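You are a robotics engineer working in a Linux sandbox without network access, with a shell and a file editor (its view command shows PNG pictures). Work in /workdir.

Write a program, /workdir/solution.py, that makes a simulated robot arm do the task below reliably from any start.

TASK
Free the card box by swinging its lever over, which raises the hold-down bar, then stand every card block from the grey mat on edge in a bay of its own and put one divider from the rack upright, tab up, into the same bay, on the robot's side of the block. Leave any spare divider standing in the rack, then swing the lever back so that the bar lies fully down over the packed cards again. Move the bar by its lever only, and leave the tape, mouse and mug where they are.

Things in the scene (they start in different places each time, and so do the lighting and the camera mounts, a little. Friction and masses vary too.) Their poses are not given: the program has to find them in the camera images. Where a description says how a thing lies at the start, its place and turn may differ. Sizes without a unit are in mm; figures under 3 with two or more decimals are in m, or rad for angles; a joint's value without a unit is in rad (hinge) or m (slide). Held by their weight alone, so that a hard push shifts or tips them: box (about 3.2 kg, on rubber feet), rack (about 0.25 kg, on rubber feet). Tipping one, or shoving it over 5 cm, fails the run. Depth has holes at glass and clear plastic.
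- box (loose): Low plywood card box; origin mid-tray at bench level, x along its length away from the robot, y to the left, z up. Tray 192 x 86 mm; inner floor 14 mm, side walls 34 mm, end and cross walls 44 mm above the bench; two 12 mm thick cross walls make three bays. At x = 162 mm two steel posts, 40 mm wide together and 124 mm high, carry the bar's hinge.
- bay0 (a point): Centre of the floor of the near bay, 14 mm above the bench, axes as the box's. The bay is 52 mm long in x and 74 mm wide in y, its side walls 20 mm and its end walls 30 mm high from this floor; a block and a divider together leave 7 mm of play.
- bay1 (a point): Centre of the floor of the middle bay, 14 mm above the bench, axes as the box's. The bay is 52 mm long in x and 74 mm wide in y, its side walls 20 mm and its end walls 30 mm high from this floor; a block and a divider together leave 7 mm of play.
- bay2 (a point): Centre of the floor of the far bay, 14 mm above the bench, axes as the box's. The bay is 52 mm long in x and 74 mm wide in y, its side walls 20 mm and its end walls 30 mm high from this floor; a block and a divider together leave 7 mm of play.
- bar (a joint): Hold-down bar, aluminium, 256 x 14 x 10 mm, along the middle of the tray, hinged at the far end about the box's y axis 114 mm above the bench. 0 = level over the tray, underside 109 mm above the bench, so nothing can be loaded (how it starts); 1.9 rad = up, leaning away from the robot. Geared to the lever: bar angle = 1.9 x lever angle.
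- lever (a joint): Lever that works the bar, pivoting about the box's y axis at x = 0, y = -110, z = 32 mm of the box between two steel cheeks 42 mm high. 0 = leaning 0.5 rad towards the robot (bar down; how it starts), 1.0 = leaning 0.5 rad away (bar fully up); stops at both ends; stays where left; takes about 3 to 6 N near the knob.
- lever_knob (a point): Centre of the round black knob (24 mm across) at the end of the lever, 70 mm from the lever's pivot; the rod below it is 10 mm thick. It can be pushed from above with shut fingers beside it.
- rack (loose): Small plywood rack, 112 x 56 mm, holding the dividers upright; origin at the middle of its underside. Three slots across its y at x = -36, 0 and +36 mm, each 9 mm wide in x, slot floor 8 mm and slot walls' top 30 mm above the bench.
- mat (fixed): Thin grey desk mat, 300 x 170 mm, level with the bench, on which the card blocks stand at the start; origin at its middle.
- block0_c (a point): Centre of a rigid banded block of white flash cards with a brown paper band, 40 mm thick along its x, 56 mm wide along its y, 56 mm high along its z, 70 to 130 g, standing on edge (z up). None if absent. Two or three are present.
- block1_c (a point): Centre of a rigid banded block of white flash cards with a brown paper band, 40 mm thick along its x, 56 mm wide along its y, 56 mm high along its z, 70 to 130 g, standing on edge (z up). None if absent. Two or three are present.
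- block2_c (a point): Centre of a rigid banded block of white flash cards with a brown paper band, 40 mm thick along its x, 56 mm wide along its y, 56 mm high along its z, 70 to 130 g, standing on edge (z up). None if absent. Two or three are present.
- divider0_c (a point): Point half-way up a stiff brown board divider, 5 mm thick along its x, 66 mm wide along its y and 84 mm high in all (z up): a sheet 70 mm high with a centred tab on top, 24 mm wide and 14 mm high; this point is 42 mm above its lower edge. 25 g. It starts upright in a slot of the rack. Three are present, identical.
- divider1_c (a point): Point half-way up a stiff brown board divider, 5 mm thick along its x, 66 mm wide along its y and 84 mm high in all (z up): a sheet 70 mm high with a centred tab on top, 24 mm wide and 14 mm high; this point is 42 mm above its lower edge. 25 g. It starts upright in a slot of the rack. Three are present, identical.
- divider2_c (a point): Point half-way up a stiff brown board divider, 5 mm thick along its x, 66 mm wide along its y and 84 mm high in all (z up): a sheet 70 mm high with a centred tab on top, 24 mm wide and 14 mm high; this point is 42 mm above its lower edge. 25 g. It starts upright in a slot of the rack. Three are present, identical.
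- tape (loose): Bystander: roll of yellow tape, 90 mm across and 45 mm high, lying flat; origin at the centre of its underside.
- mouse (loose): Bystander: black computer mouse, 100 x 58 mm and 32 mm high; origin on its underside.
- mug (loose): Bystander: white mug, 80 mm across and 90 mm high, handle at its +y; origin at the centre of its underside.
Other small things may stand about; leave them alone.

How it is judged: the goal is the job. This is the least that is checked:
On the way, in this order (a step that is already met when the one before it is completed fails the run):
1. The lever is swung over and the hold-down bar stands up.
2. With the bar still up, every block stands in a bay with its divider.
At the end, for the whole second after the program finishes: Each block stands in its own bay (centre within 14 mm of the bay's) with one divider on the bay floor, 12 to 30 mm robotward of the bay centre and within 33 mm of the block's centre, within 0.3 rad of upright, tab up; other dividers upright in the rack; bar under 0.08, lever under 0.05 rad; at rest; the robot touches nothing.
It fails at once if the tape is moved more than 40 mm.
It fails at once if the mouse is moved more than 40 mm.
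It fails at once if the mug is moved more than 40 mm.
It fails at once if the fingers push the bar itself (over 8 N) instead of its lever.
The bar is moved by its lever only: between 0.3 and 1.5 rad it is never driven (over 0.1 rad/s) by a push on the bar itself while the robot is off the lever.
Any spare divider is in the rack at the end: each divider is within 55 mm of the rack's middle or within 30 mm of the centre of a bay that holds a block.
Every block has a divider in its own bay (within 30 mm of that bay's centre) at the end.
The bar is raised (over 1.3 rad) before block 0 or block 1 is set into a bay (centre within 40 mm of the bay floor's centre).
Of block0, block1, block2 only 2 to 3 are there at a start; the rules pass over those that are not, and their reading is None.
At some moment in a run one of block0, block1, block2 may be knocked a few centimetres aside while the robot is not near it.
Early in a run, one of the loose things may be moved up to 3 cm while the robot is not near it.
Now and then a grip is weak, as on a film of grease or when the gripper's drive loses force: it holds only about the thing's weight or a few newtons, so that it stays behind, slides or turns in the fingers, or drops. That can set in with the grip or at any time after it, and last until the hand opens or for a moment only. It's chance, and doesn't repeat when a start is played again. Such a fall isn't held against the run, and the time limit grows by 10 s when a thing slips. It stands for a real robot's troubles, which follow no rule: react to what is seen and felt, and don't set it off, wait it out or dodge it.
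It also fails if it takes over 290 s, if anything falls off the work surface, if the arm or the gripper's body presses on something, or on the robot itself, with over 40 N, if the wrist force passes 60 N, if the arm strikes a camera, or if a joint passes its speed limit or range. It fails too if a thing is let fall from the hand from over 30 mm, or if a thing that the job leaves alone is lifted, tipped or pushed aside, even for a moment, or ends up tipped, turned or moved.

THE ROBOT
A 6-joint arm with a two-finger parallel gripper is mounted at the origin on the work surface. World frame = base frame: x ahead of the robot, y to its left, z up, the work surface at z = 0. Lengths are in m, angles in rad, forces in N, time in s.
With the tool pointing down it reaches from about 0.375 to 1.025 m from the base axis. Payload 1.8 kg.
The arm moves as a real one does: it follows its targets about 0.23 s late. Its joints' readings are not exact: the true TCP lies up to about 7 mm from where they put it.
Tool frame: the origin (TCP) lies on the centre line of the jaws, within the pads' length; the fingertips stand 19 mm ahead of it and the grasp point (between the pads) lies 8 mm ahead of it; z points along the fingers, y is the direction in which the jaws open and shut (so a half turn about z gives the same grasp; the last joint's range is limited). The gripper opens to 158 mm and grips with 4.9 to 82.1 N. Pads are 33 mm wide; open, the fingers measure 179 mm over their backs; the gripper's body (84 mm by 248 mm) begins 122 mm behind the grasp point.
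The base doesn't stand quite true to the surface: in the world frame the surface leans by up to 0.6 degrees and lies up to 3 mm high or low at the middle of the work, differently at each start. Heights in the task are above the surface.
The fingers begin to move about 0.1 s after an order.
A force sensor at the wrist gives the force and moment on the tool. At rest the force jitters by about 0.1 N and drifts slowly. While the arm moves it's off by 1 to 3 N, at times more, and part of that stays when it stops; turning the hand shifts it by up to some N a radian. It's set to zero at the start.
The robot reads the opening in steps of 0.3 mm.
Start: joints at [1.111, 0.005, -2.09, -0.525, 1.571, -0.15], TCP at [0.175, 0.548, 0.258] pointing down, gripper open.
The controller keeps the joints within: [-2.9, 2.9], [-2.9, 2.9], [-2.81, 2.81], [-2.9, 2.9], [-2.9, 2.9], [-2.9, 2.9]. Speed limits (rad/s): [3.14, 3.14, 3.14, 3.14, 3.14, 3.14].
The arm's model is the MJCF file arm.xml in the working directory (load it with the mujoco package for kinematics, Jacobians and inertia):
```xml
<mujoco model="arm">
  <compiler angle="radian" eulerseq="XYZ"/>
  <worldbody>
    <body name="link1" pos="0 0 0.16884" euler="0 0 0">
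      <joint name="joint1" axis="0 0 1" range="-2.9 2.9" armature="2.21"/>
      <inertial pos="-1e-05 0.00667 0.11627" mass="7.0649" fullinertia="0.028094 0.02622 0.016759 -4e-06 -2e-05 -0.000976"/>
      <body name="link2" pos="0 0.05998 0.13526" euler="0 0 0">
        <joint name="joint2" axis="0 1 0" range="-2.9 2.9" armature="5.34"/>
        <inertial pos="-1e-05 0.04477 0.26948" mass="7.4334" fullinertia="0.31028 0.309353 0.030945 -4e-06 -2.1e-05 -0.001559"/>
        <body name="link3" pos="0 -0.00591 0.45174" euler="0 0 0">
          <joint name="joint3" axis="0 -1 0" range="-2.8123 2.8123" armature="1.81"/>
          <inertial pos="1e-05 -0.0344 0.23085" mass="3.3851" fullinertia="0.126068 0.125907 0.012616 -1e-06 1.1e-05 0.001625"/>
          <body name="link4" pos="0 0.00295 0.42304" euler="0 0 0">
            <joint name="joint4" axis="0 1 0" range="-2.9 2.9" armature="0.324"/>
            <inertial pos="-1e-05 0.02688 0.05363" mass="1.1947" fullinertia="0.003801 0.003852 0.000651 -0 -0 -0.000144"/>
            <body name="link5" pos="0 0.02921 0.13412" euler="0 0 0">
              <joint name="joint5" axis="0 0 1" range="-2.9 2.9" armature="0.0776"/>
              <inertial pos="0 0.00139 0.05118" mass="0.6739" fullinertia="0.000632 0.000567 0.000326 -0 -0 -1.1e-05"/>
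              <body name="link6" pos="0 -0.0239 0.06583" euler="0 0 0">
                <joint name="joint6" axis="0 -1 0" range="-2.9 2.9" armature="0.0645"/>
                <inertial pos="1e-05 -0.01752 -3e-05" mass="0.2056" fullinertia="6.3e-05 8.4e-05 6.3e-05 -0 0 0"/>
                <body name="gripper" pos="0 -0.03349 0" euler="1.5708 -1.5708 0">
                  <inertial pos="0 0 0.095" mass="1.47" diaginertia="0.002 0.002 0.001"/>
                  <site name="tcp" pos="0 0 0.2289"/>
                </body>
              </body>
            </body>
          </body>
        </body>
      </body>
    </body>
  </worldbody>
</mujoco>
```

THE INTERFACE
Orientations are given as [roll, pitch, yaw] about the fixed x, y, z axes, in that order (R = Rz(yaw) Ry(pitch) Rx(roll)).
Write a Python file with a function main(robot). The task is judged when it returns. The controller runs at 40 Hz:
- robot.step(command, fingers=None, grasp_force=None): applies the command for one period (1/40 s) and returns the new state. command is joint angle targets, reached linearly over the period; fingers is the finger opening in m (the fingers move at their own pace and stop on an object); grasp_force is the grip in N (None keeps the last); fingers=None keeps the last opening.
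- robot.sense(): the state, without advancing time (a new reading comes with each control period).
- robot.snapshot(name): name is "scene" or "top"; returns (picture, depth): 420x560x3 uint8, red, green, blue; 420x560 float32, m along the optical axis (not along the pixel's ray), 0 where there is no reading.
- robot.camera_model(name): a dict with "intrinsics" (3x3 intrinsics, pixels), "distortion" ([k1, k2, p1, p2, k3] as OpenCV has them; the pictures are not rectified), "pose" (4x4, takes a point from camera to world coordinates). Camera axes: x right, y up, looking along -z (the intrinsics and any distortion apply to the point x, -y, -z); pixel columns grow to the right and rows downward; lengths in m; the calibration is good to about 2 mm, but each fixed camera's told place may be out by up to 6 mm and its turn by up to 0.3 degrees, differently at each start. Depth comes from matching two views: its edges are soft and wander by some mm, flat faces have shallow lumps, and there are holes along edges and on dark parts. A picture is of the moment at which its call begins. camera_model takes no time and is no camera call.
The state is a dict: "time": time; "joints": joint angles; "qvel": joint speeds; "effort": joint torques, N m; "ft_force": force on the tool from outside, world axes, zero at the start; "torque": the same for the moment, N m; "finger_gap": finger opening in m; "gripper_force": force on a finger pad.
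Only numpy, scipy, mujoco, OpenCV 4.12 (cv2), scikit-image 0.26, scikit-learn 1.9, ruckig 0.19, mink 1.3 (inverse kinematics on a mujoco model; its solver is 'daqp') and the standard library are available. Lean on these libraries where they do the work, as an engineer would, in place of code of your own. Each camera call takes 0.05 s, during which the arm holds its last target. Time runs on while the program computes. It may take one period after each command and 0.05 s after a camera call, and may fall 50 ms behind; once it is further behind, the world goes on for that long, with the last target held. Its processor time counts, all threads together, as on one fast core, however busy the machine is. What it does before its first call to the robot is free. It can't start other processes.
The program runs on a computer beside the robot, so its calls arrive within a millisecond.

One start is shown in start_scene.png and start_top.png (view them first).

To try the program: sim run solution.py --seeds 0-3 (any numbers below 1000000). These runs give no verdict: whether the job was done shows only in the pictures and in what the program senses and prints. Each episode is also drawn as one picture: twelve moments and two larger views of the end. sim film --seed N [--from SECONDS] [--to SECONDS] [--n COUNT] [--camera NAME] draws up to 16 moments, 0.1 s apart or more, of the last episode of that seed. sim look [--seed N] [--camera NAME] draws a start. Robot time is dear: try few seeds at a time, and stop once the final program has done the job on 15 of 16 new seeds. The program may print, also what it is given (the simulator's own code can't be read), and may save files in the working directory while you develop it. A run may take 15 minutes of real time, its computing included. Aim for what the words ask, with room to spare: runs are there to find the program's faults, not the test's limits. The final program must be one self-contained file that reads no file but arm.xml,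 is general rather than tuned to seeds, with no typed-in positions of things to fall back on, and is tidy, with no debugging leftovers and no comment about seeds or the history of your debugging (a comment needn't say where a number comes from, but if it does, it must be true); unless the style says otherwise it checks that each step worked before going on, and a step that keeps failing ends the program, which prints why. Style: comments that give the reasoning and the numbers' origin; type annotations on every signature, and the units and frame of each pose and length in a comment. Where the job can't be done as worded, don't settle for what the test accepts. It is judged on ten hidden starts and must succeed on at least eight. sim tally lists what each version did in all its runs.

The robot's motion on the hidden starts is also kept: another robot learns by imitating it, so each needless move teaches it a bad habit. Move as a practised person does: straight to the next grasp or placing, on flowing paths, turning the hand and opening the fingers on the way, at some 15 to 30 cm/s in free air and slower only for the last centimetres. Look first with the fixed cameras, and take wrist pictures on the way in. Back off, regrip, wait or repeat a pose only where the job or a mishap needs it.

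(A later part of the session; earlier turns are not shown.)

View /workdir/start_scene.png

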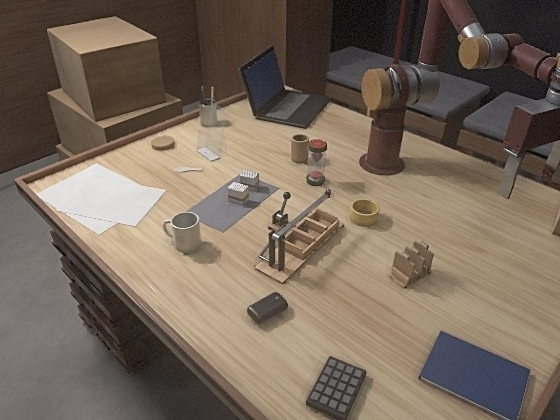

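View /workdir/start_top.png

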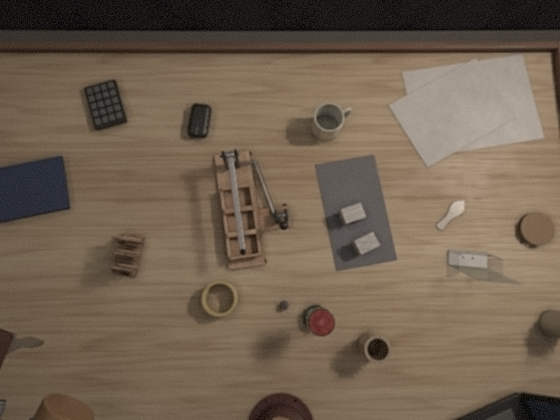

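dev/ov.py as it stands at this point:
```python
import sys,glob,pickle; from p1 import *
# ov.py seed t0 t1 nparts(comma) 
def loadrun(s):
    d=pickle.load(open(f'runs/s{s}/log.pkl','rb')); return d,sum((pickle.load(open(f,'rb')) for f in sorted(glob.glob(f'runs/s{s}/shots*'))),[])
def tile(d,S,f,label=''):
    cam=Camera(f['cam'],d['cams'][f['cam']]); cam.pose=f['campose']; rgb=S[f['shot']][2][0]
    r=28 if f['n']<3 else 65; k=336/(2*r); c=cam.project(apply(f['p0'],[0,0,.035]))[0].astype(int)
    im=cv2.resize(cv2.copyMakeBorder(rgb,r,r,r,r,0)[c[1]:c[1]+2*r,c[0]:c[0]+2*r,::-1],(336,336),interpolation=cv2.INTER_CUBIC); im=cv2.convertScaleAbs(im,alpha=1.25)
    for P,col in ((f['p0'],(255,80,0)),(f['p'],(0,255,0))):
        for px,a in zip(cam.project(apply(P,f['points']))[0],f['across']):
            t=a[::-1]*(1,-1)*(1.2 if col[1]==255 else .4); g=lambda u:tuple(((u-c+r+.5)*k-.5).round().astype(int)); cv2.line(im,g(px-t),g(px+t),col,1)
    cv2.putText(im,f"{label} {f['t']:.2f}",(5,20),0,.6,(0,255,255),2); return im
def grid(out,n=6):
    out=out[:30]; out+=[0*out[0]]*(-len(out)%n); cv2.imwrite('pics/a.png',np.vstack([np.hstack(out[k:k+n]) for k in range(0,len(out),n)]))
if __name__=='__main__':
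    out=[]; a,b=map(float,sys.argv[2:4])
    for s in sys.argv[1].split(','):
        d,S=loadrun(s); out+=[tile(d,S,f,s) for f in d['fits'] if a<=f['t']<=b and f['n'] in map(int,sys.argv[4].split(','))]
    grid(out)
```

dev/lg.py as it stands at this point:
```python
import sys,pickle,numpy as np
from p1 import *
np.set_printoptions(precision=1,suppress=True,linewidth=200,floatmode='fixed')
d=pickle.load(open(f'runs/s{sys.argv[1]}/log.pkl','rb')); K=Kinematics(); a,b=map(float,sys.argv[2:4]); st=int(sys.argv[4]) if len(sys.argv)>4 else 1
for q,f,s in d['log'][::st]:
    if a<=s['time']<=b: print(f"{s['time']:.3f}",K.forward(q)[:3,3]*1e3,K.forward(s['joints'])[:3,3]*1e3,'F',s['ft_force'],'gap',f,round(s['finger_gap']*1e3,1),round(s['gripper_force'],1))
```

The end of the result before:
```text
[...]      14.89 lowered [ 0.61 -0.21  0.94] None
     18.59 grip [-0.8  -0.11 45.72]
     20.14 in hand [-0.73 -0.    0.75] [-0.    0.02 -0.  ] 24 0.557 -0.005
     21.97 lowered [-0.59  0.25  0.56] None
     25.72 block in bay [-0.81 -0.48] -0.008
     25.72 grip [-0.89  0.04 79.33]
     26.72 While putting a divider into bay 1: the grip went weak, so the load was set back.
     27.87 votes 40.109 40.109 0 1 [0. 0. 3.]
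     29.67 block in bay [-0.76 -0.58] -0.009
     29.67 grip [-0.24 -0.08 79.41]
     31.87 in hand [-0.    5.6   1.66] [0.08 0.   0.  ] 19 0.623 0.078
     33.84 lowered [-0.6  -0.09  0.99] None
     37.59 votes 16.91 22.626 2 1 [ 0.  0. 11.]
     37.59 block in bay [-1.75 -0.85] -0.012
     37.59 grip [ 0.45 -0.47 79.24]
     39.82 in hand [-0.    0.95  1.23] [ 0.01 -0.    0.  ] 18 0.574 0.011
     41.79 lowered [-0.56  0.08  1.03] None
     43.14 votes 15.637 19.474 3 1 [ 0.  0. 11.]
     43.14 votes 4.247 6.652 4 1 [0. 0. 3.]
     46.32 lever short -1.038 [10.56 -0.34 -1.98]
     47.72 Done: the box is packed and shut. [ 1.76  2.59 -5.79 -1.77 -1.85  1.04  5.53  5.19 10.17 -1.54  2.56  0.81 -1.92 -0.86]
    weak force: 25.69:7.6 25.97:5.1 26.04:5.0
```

```bash
cd /workdir; python - <<'E'
import sys; sys.path.insert(0,'dev')
from ov import *
out=[]
for s,a,b in (('28',27,70),('29',35,36),('30',31,32)):
    d,S=loadrun(s); out+=[tile(d,S,f,s) for f in d['fits'] if a<=f['t']<=b and f['n'] in (1,2)]
grid(out)
E
python dev/lg.py 29 10 11.4 2
```

View /workdir/pics/a.png

```text
10.083 [504.7 199.9  47.2] [504.9 199.8  47.9] F [ 0.2 -2.8 -0.9] gap 0.0 61.4 0.0
10.133 [504.8 200.2  47.6] [504.8 200.2  47.9] F [-0.4 -2.7 -0.2] gap 0.0 55.9 24.9
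10.183 [504.9 200.5  50.1] [504.9 200.2  47.9] F [-1.7 -2.9  2.6] gap 0.0 55.9 24.9
10.233 [504.9 200.6  52.9] [504.9 200.2  47.9] F [-1.5 -3.1  1.7] gap 0.0 55.9 24.9
10.283 [504.9 200.7  54.5] [504.9 200.2  47.9] F [-1.9 -3.2  2.2] gap 0.0 55.9 24.9
10.333 [504.9 200.8  55.4] [504.8 200.1  47.9] F [ 0.5 -1.9 -1.8] gap 0.0 55.9 24.9
10.383 [504.9 200.9  58.7] [504.4 199.6  48.5] F [-0.2 -3.2 -2.8] gap 0.0 55.9 24.9
10.433 [504.9 200.9  66.1] [504.1 199.8  49.8] F [ 0.8 -2.6 -2.1] gap 0.0 55.9 10.8
10.483 [504.9 200.9  65.5] [503.5 199.9  51.6] F [ 1.5 -3.1 -2.2] gap 0.0 55.9 6.3
10.533 [504.9 200.9  62.6] [502.2 199.6  54.0] F [-0.9 -3.8 -3.5] gap 0.0 55.9 25.0
10.583 [504.9 200.9  62.1] [502.4 200.1  57.3] F [-0.6 -3.2 -2.9] gap 0.0 55.9 25.0
10.633 [504.9 200.9  59.5] [503.3 200.7  59.9] F [-0.3 -2.2 -1.8] gap 0.0 55.9 25.0
10.683 [504.9 200.9  55.8] [503.8 200.7  60.9] F [ 0.1 -3.2 -1.3] gap 0.0 55.9 25.0
10.733 [504.9 200.9  53.0] [503.8 200.7  60.8] F [ 0.3 -2.6 -1.9] gap 0.0 55.9 25.0
10.783 [504.9 200.8  50.5] [503.5 200.6  60.4] F [-0.9 -3.4 -1.4] gap 0.0 55.9 25.0
10.833 [505.0 200.8  48.0] [503.7 200.9  59.2] F [ 0.5 -2.2 -1.8] gap 0.0 55.9 25.0
10.883 [505.0 200.8  45.7] [503.9 200.6  56.9] F [ 0.2 -3.4 -2.4] gap 0.0 55.9 25.0
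10.933 [505.0 200.8  45.3] [504.2 200.7  54.4] F [-0.4 -3.1 -2.8] gap 0.0 55.9 25.0
10.983 [505.0 200.8  46.4] [504.8 201.1  52.2] F [ 0.3 -2.2 -2.3] gap 0.0 55.9 25.0
11.033 [505.2 201.1  51.4] [505.6 201.2  51.4] F [-8.3 -4.8 12.9] gap 0.076 55.9 25.0
11.133 [505.2 201.2  51.4] [506.8 201.5  50.9] F [ 0.6 -2.6  1.2] gap 0.076 57.9 0.0
11.233 [505.2 201.3  51.3] [505.3 201.0  49.7] F [-2.3 -3.9 -1.1] gap 0.076 73.1 0.0
11.283 [505.3 201.4  51.4] [507.1 202.1  50.8] F [ 1.8 -1.4  0.3] gap 0.076 75.1 0.0
11.333 [505.3 201.5  52.8] [506.5 200.8  50.3] F [ 0.8 -5.1  0.5] gap 0.076 75.7 0.0
11.383 [505.3 201.5  56.9] [505.0 201.4  49.2] F [ 0.2 -2.6 -2.3] gap 0.076 75.7 0.0
```

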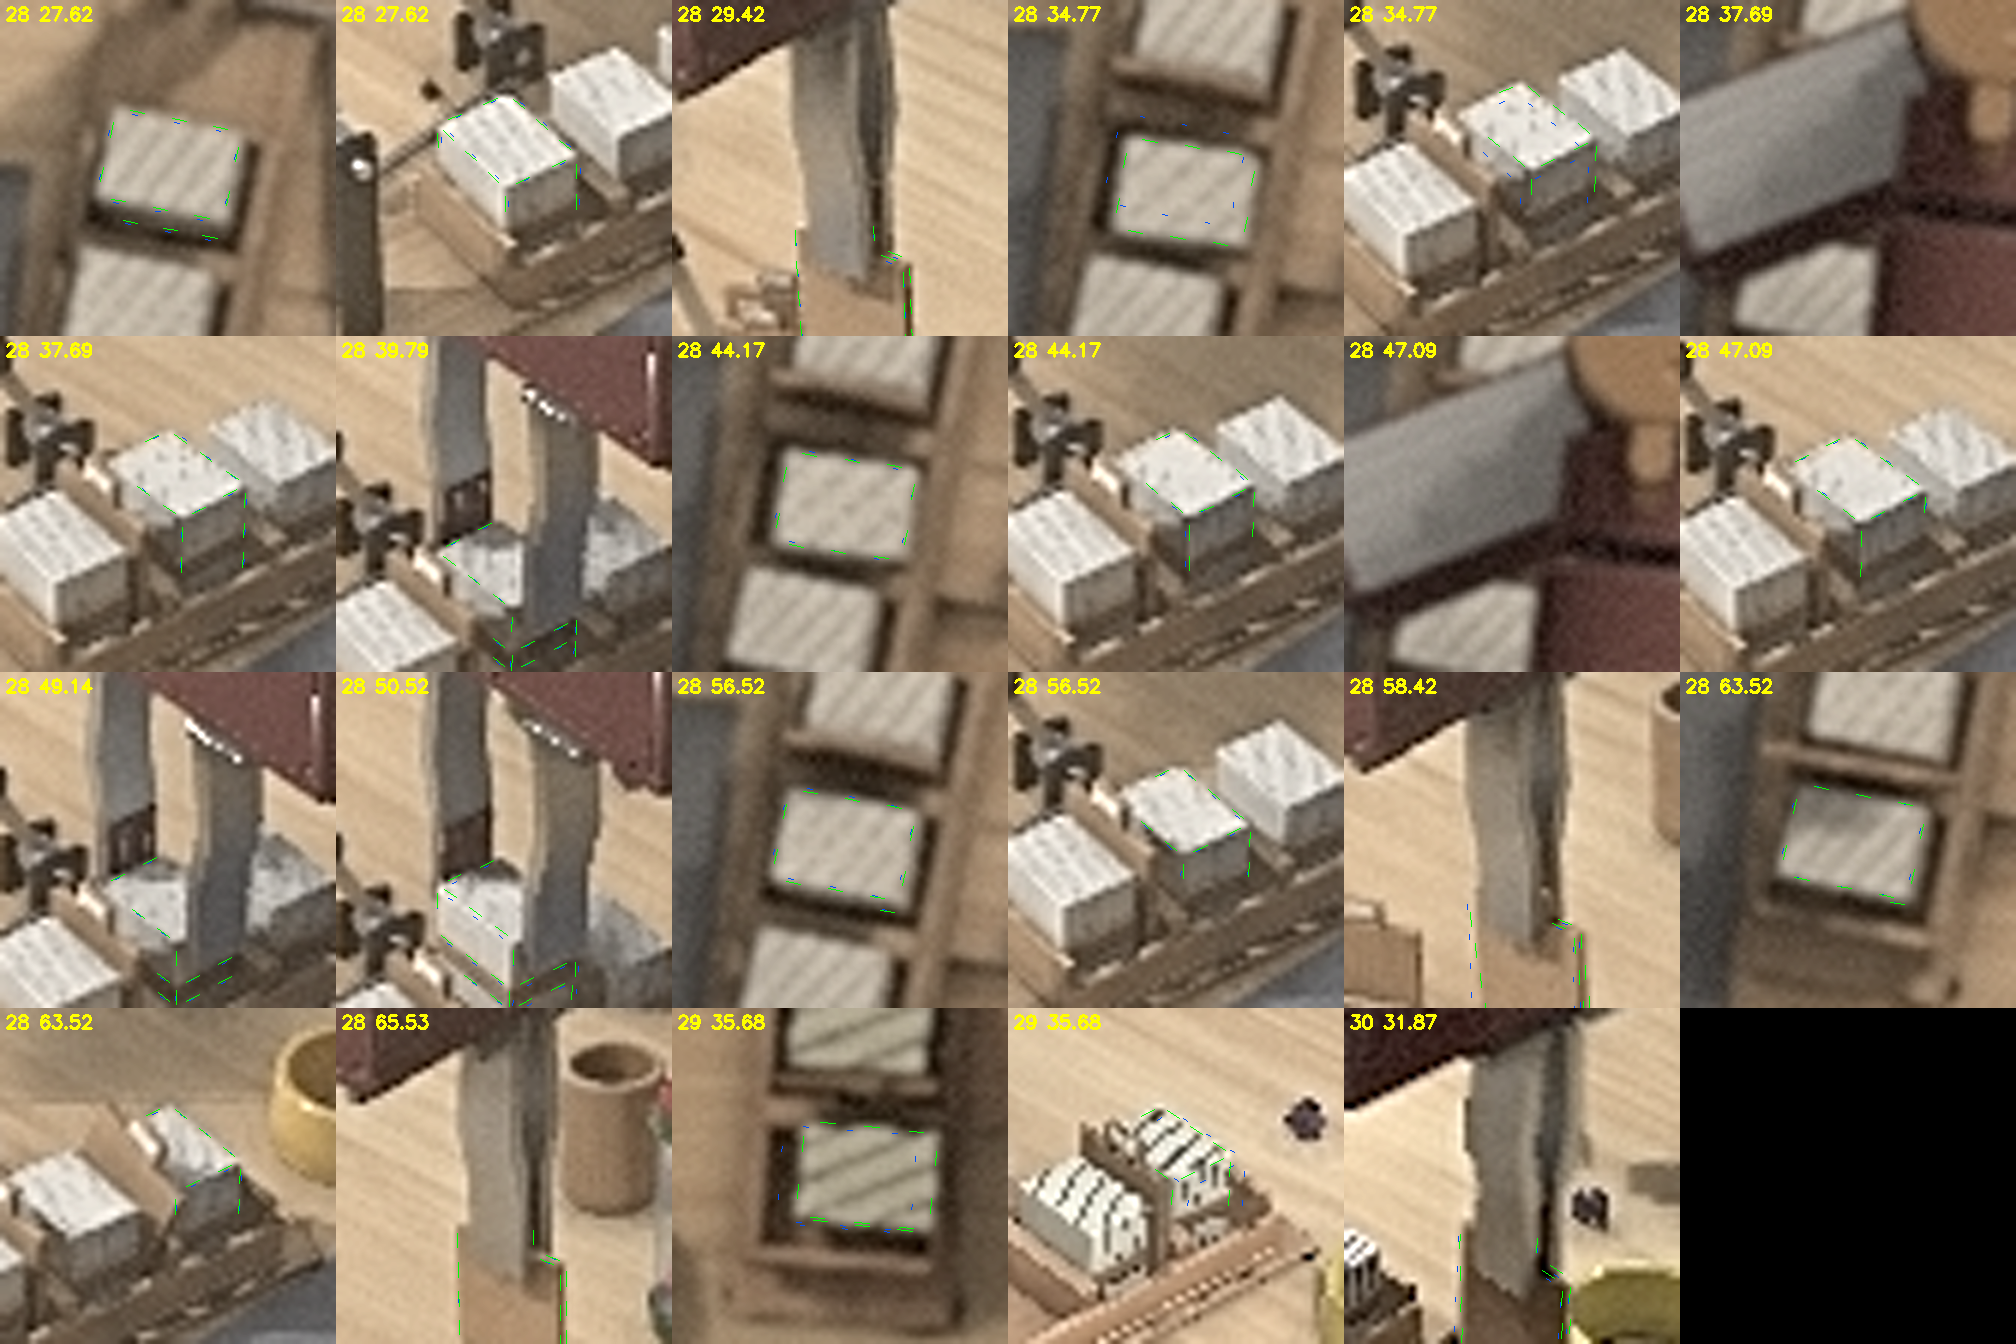

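```bash
cd /workdir; cat > dev/fin.py <<'E'
import sys; from ov import *
# close-up of the bays: last top and scene pictures, with the bar down
out=[]
for s in sys.argv[1].split(','):
    d,S=loadrun(s); f=[f for f in d['fits'] if f['n'] in(10,11)][-1]
    for n,k in (('scene',-3),('scene',-1),('top',-1)):
        x=[x for x in S if x[0]==n][k if k==-1 else -2]; c=Camera(n,d['cams'][n]).project(apply(f['p'],[-.01,0,.06]))[0].astype(int); r=36 if n=='scene' else 46
        im=cv2.resize(cv2.copyMakeBorder(x[2][0],r,r,r,r,0)[c[1]:c[1]+2*r,c[0]:c[0]+2*r,::-1],(330,330),interpolation=cv2.INTER_CUBIC); im=cv2.convertScaleAbs(im,alpha=1.15); cv2.putText(im,f"{s} {x[1]['time']:.1f}",(5,20),0,.6,(0,255,255),2); out.append(im)
grid(out,6)
E
python dev/fin.py 23,24,25,26,27,28,29,30
```

View /workdir/pics/a.png

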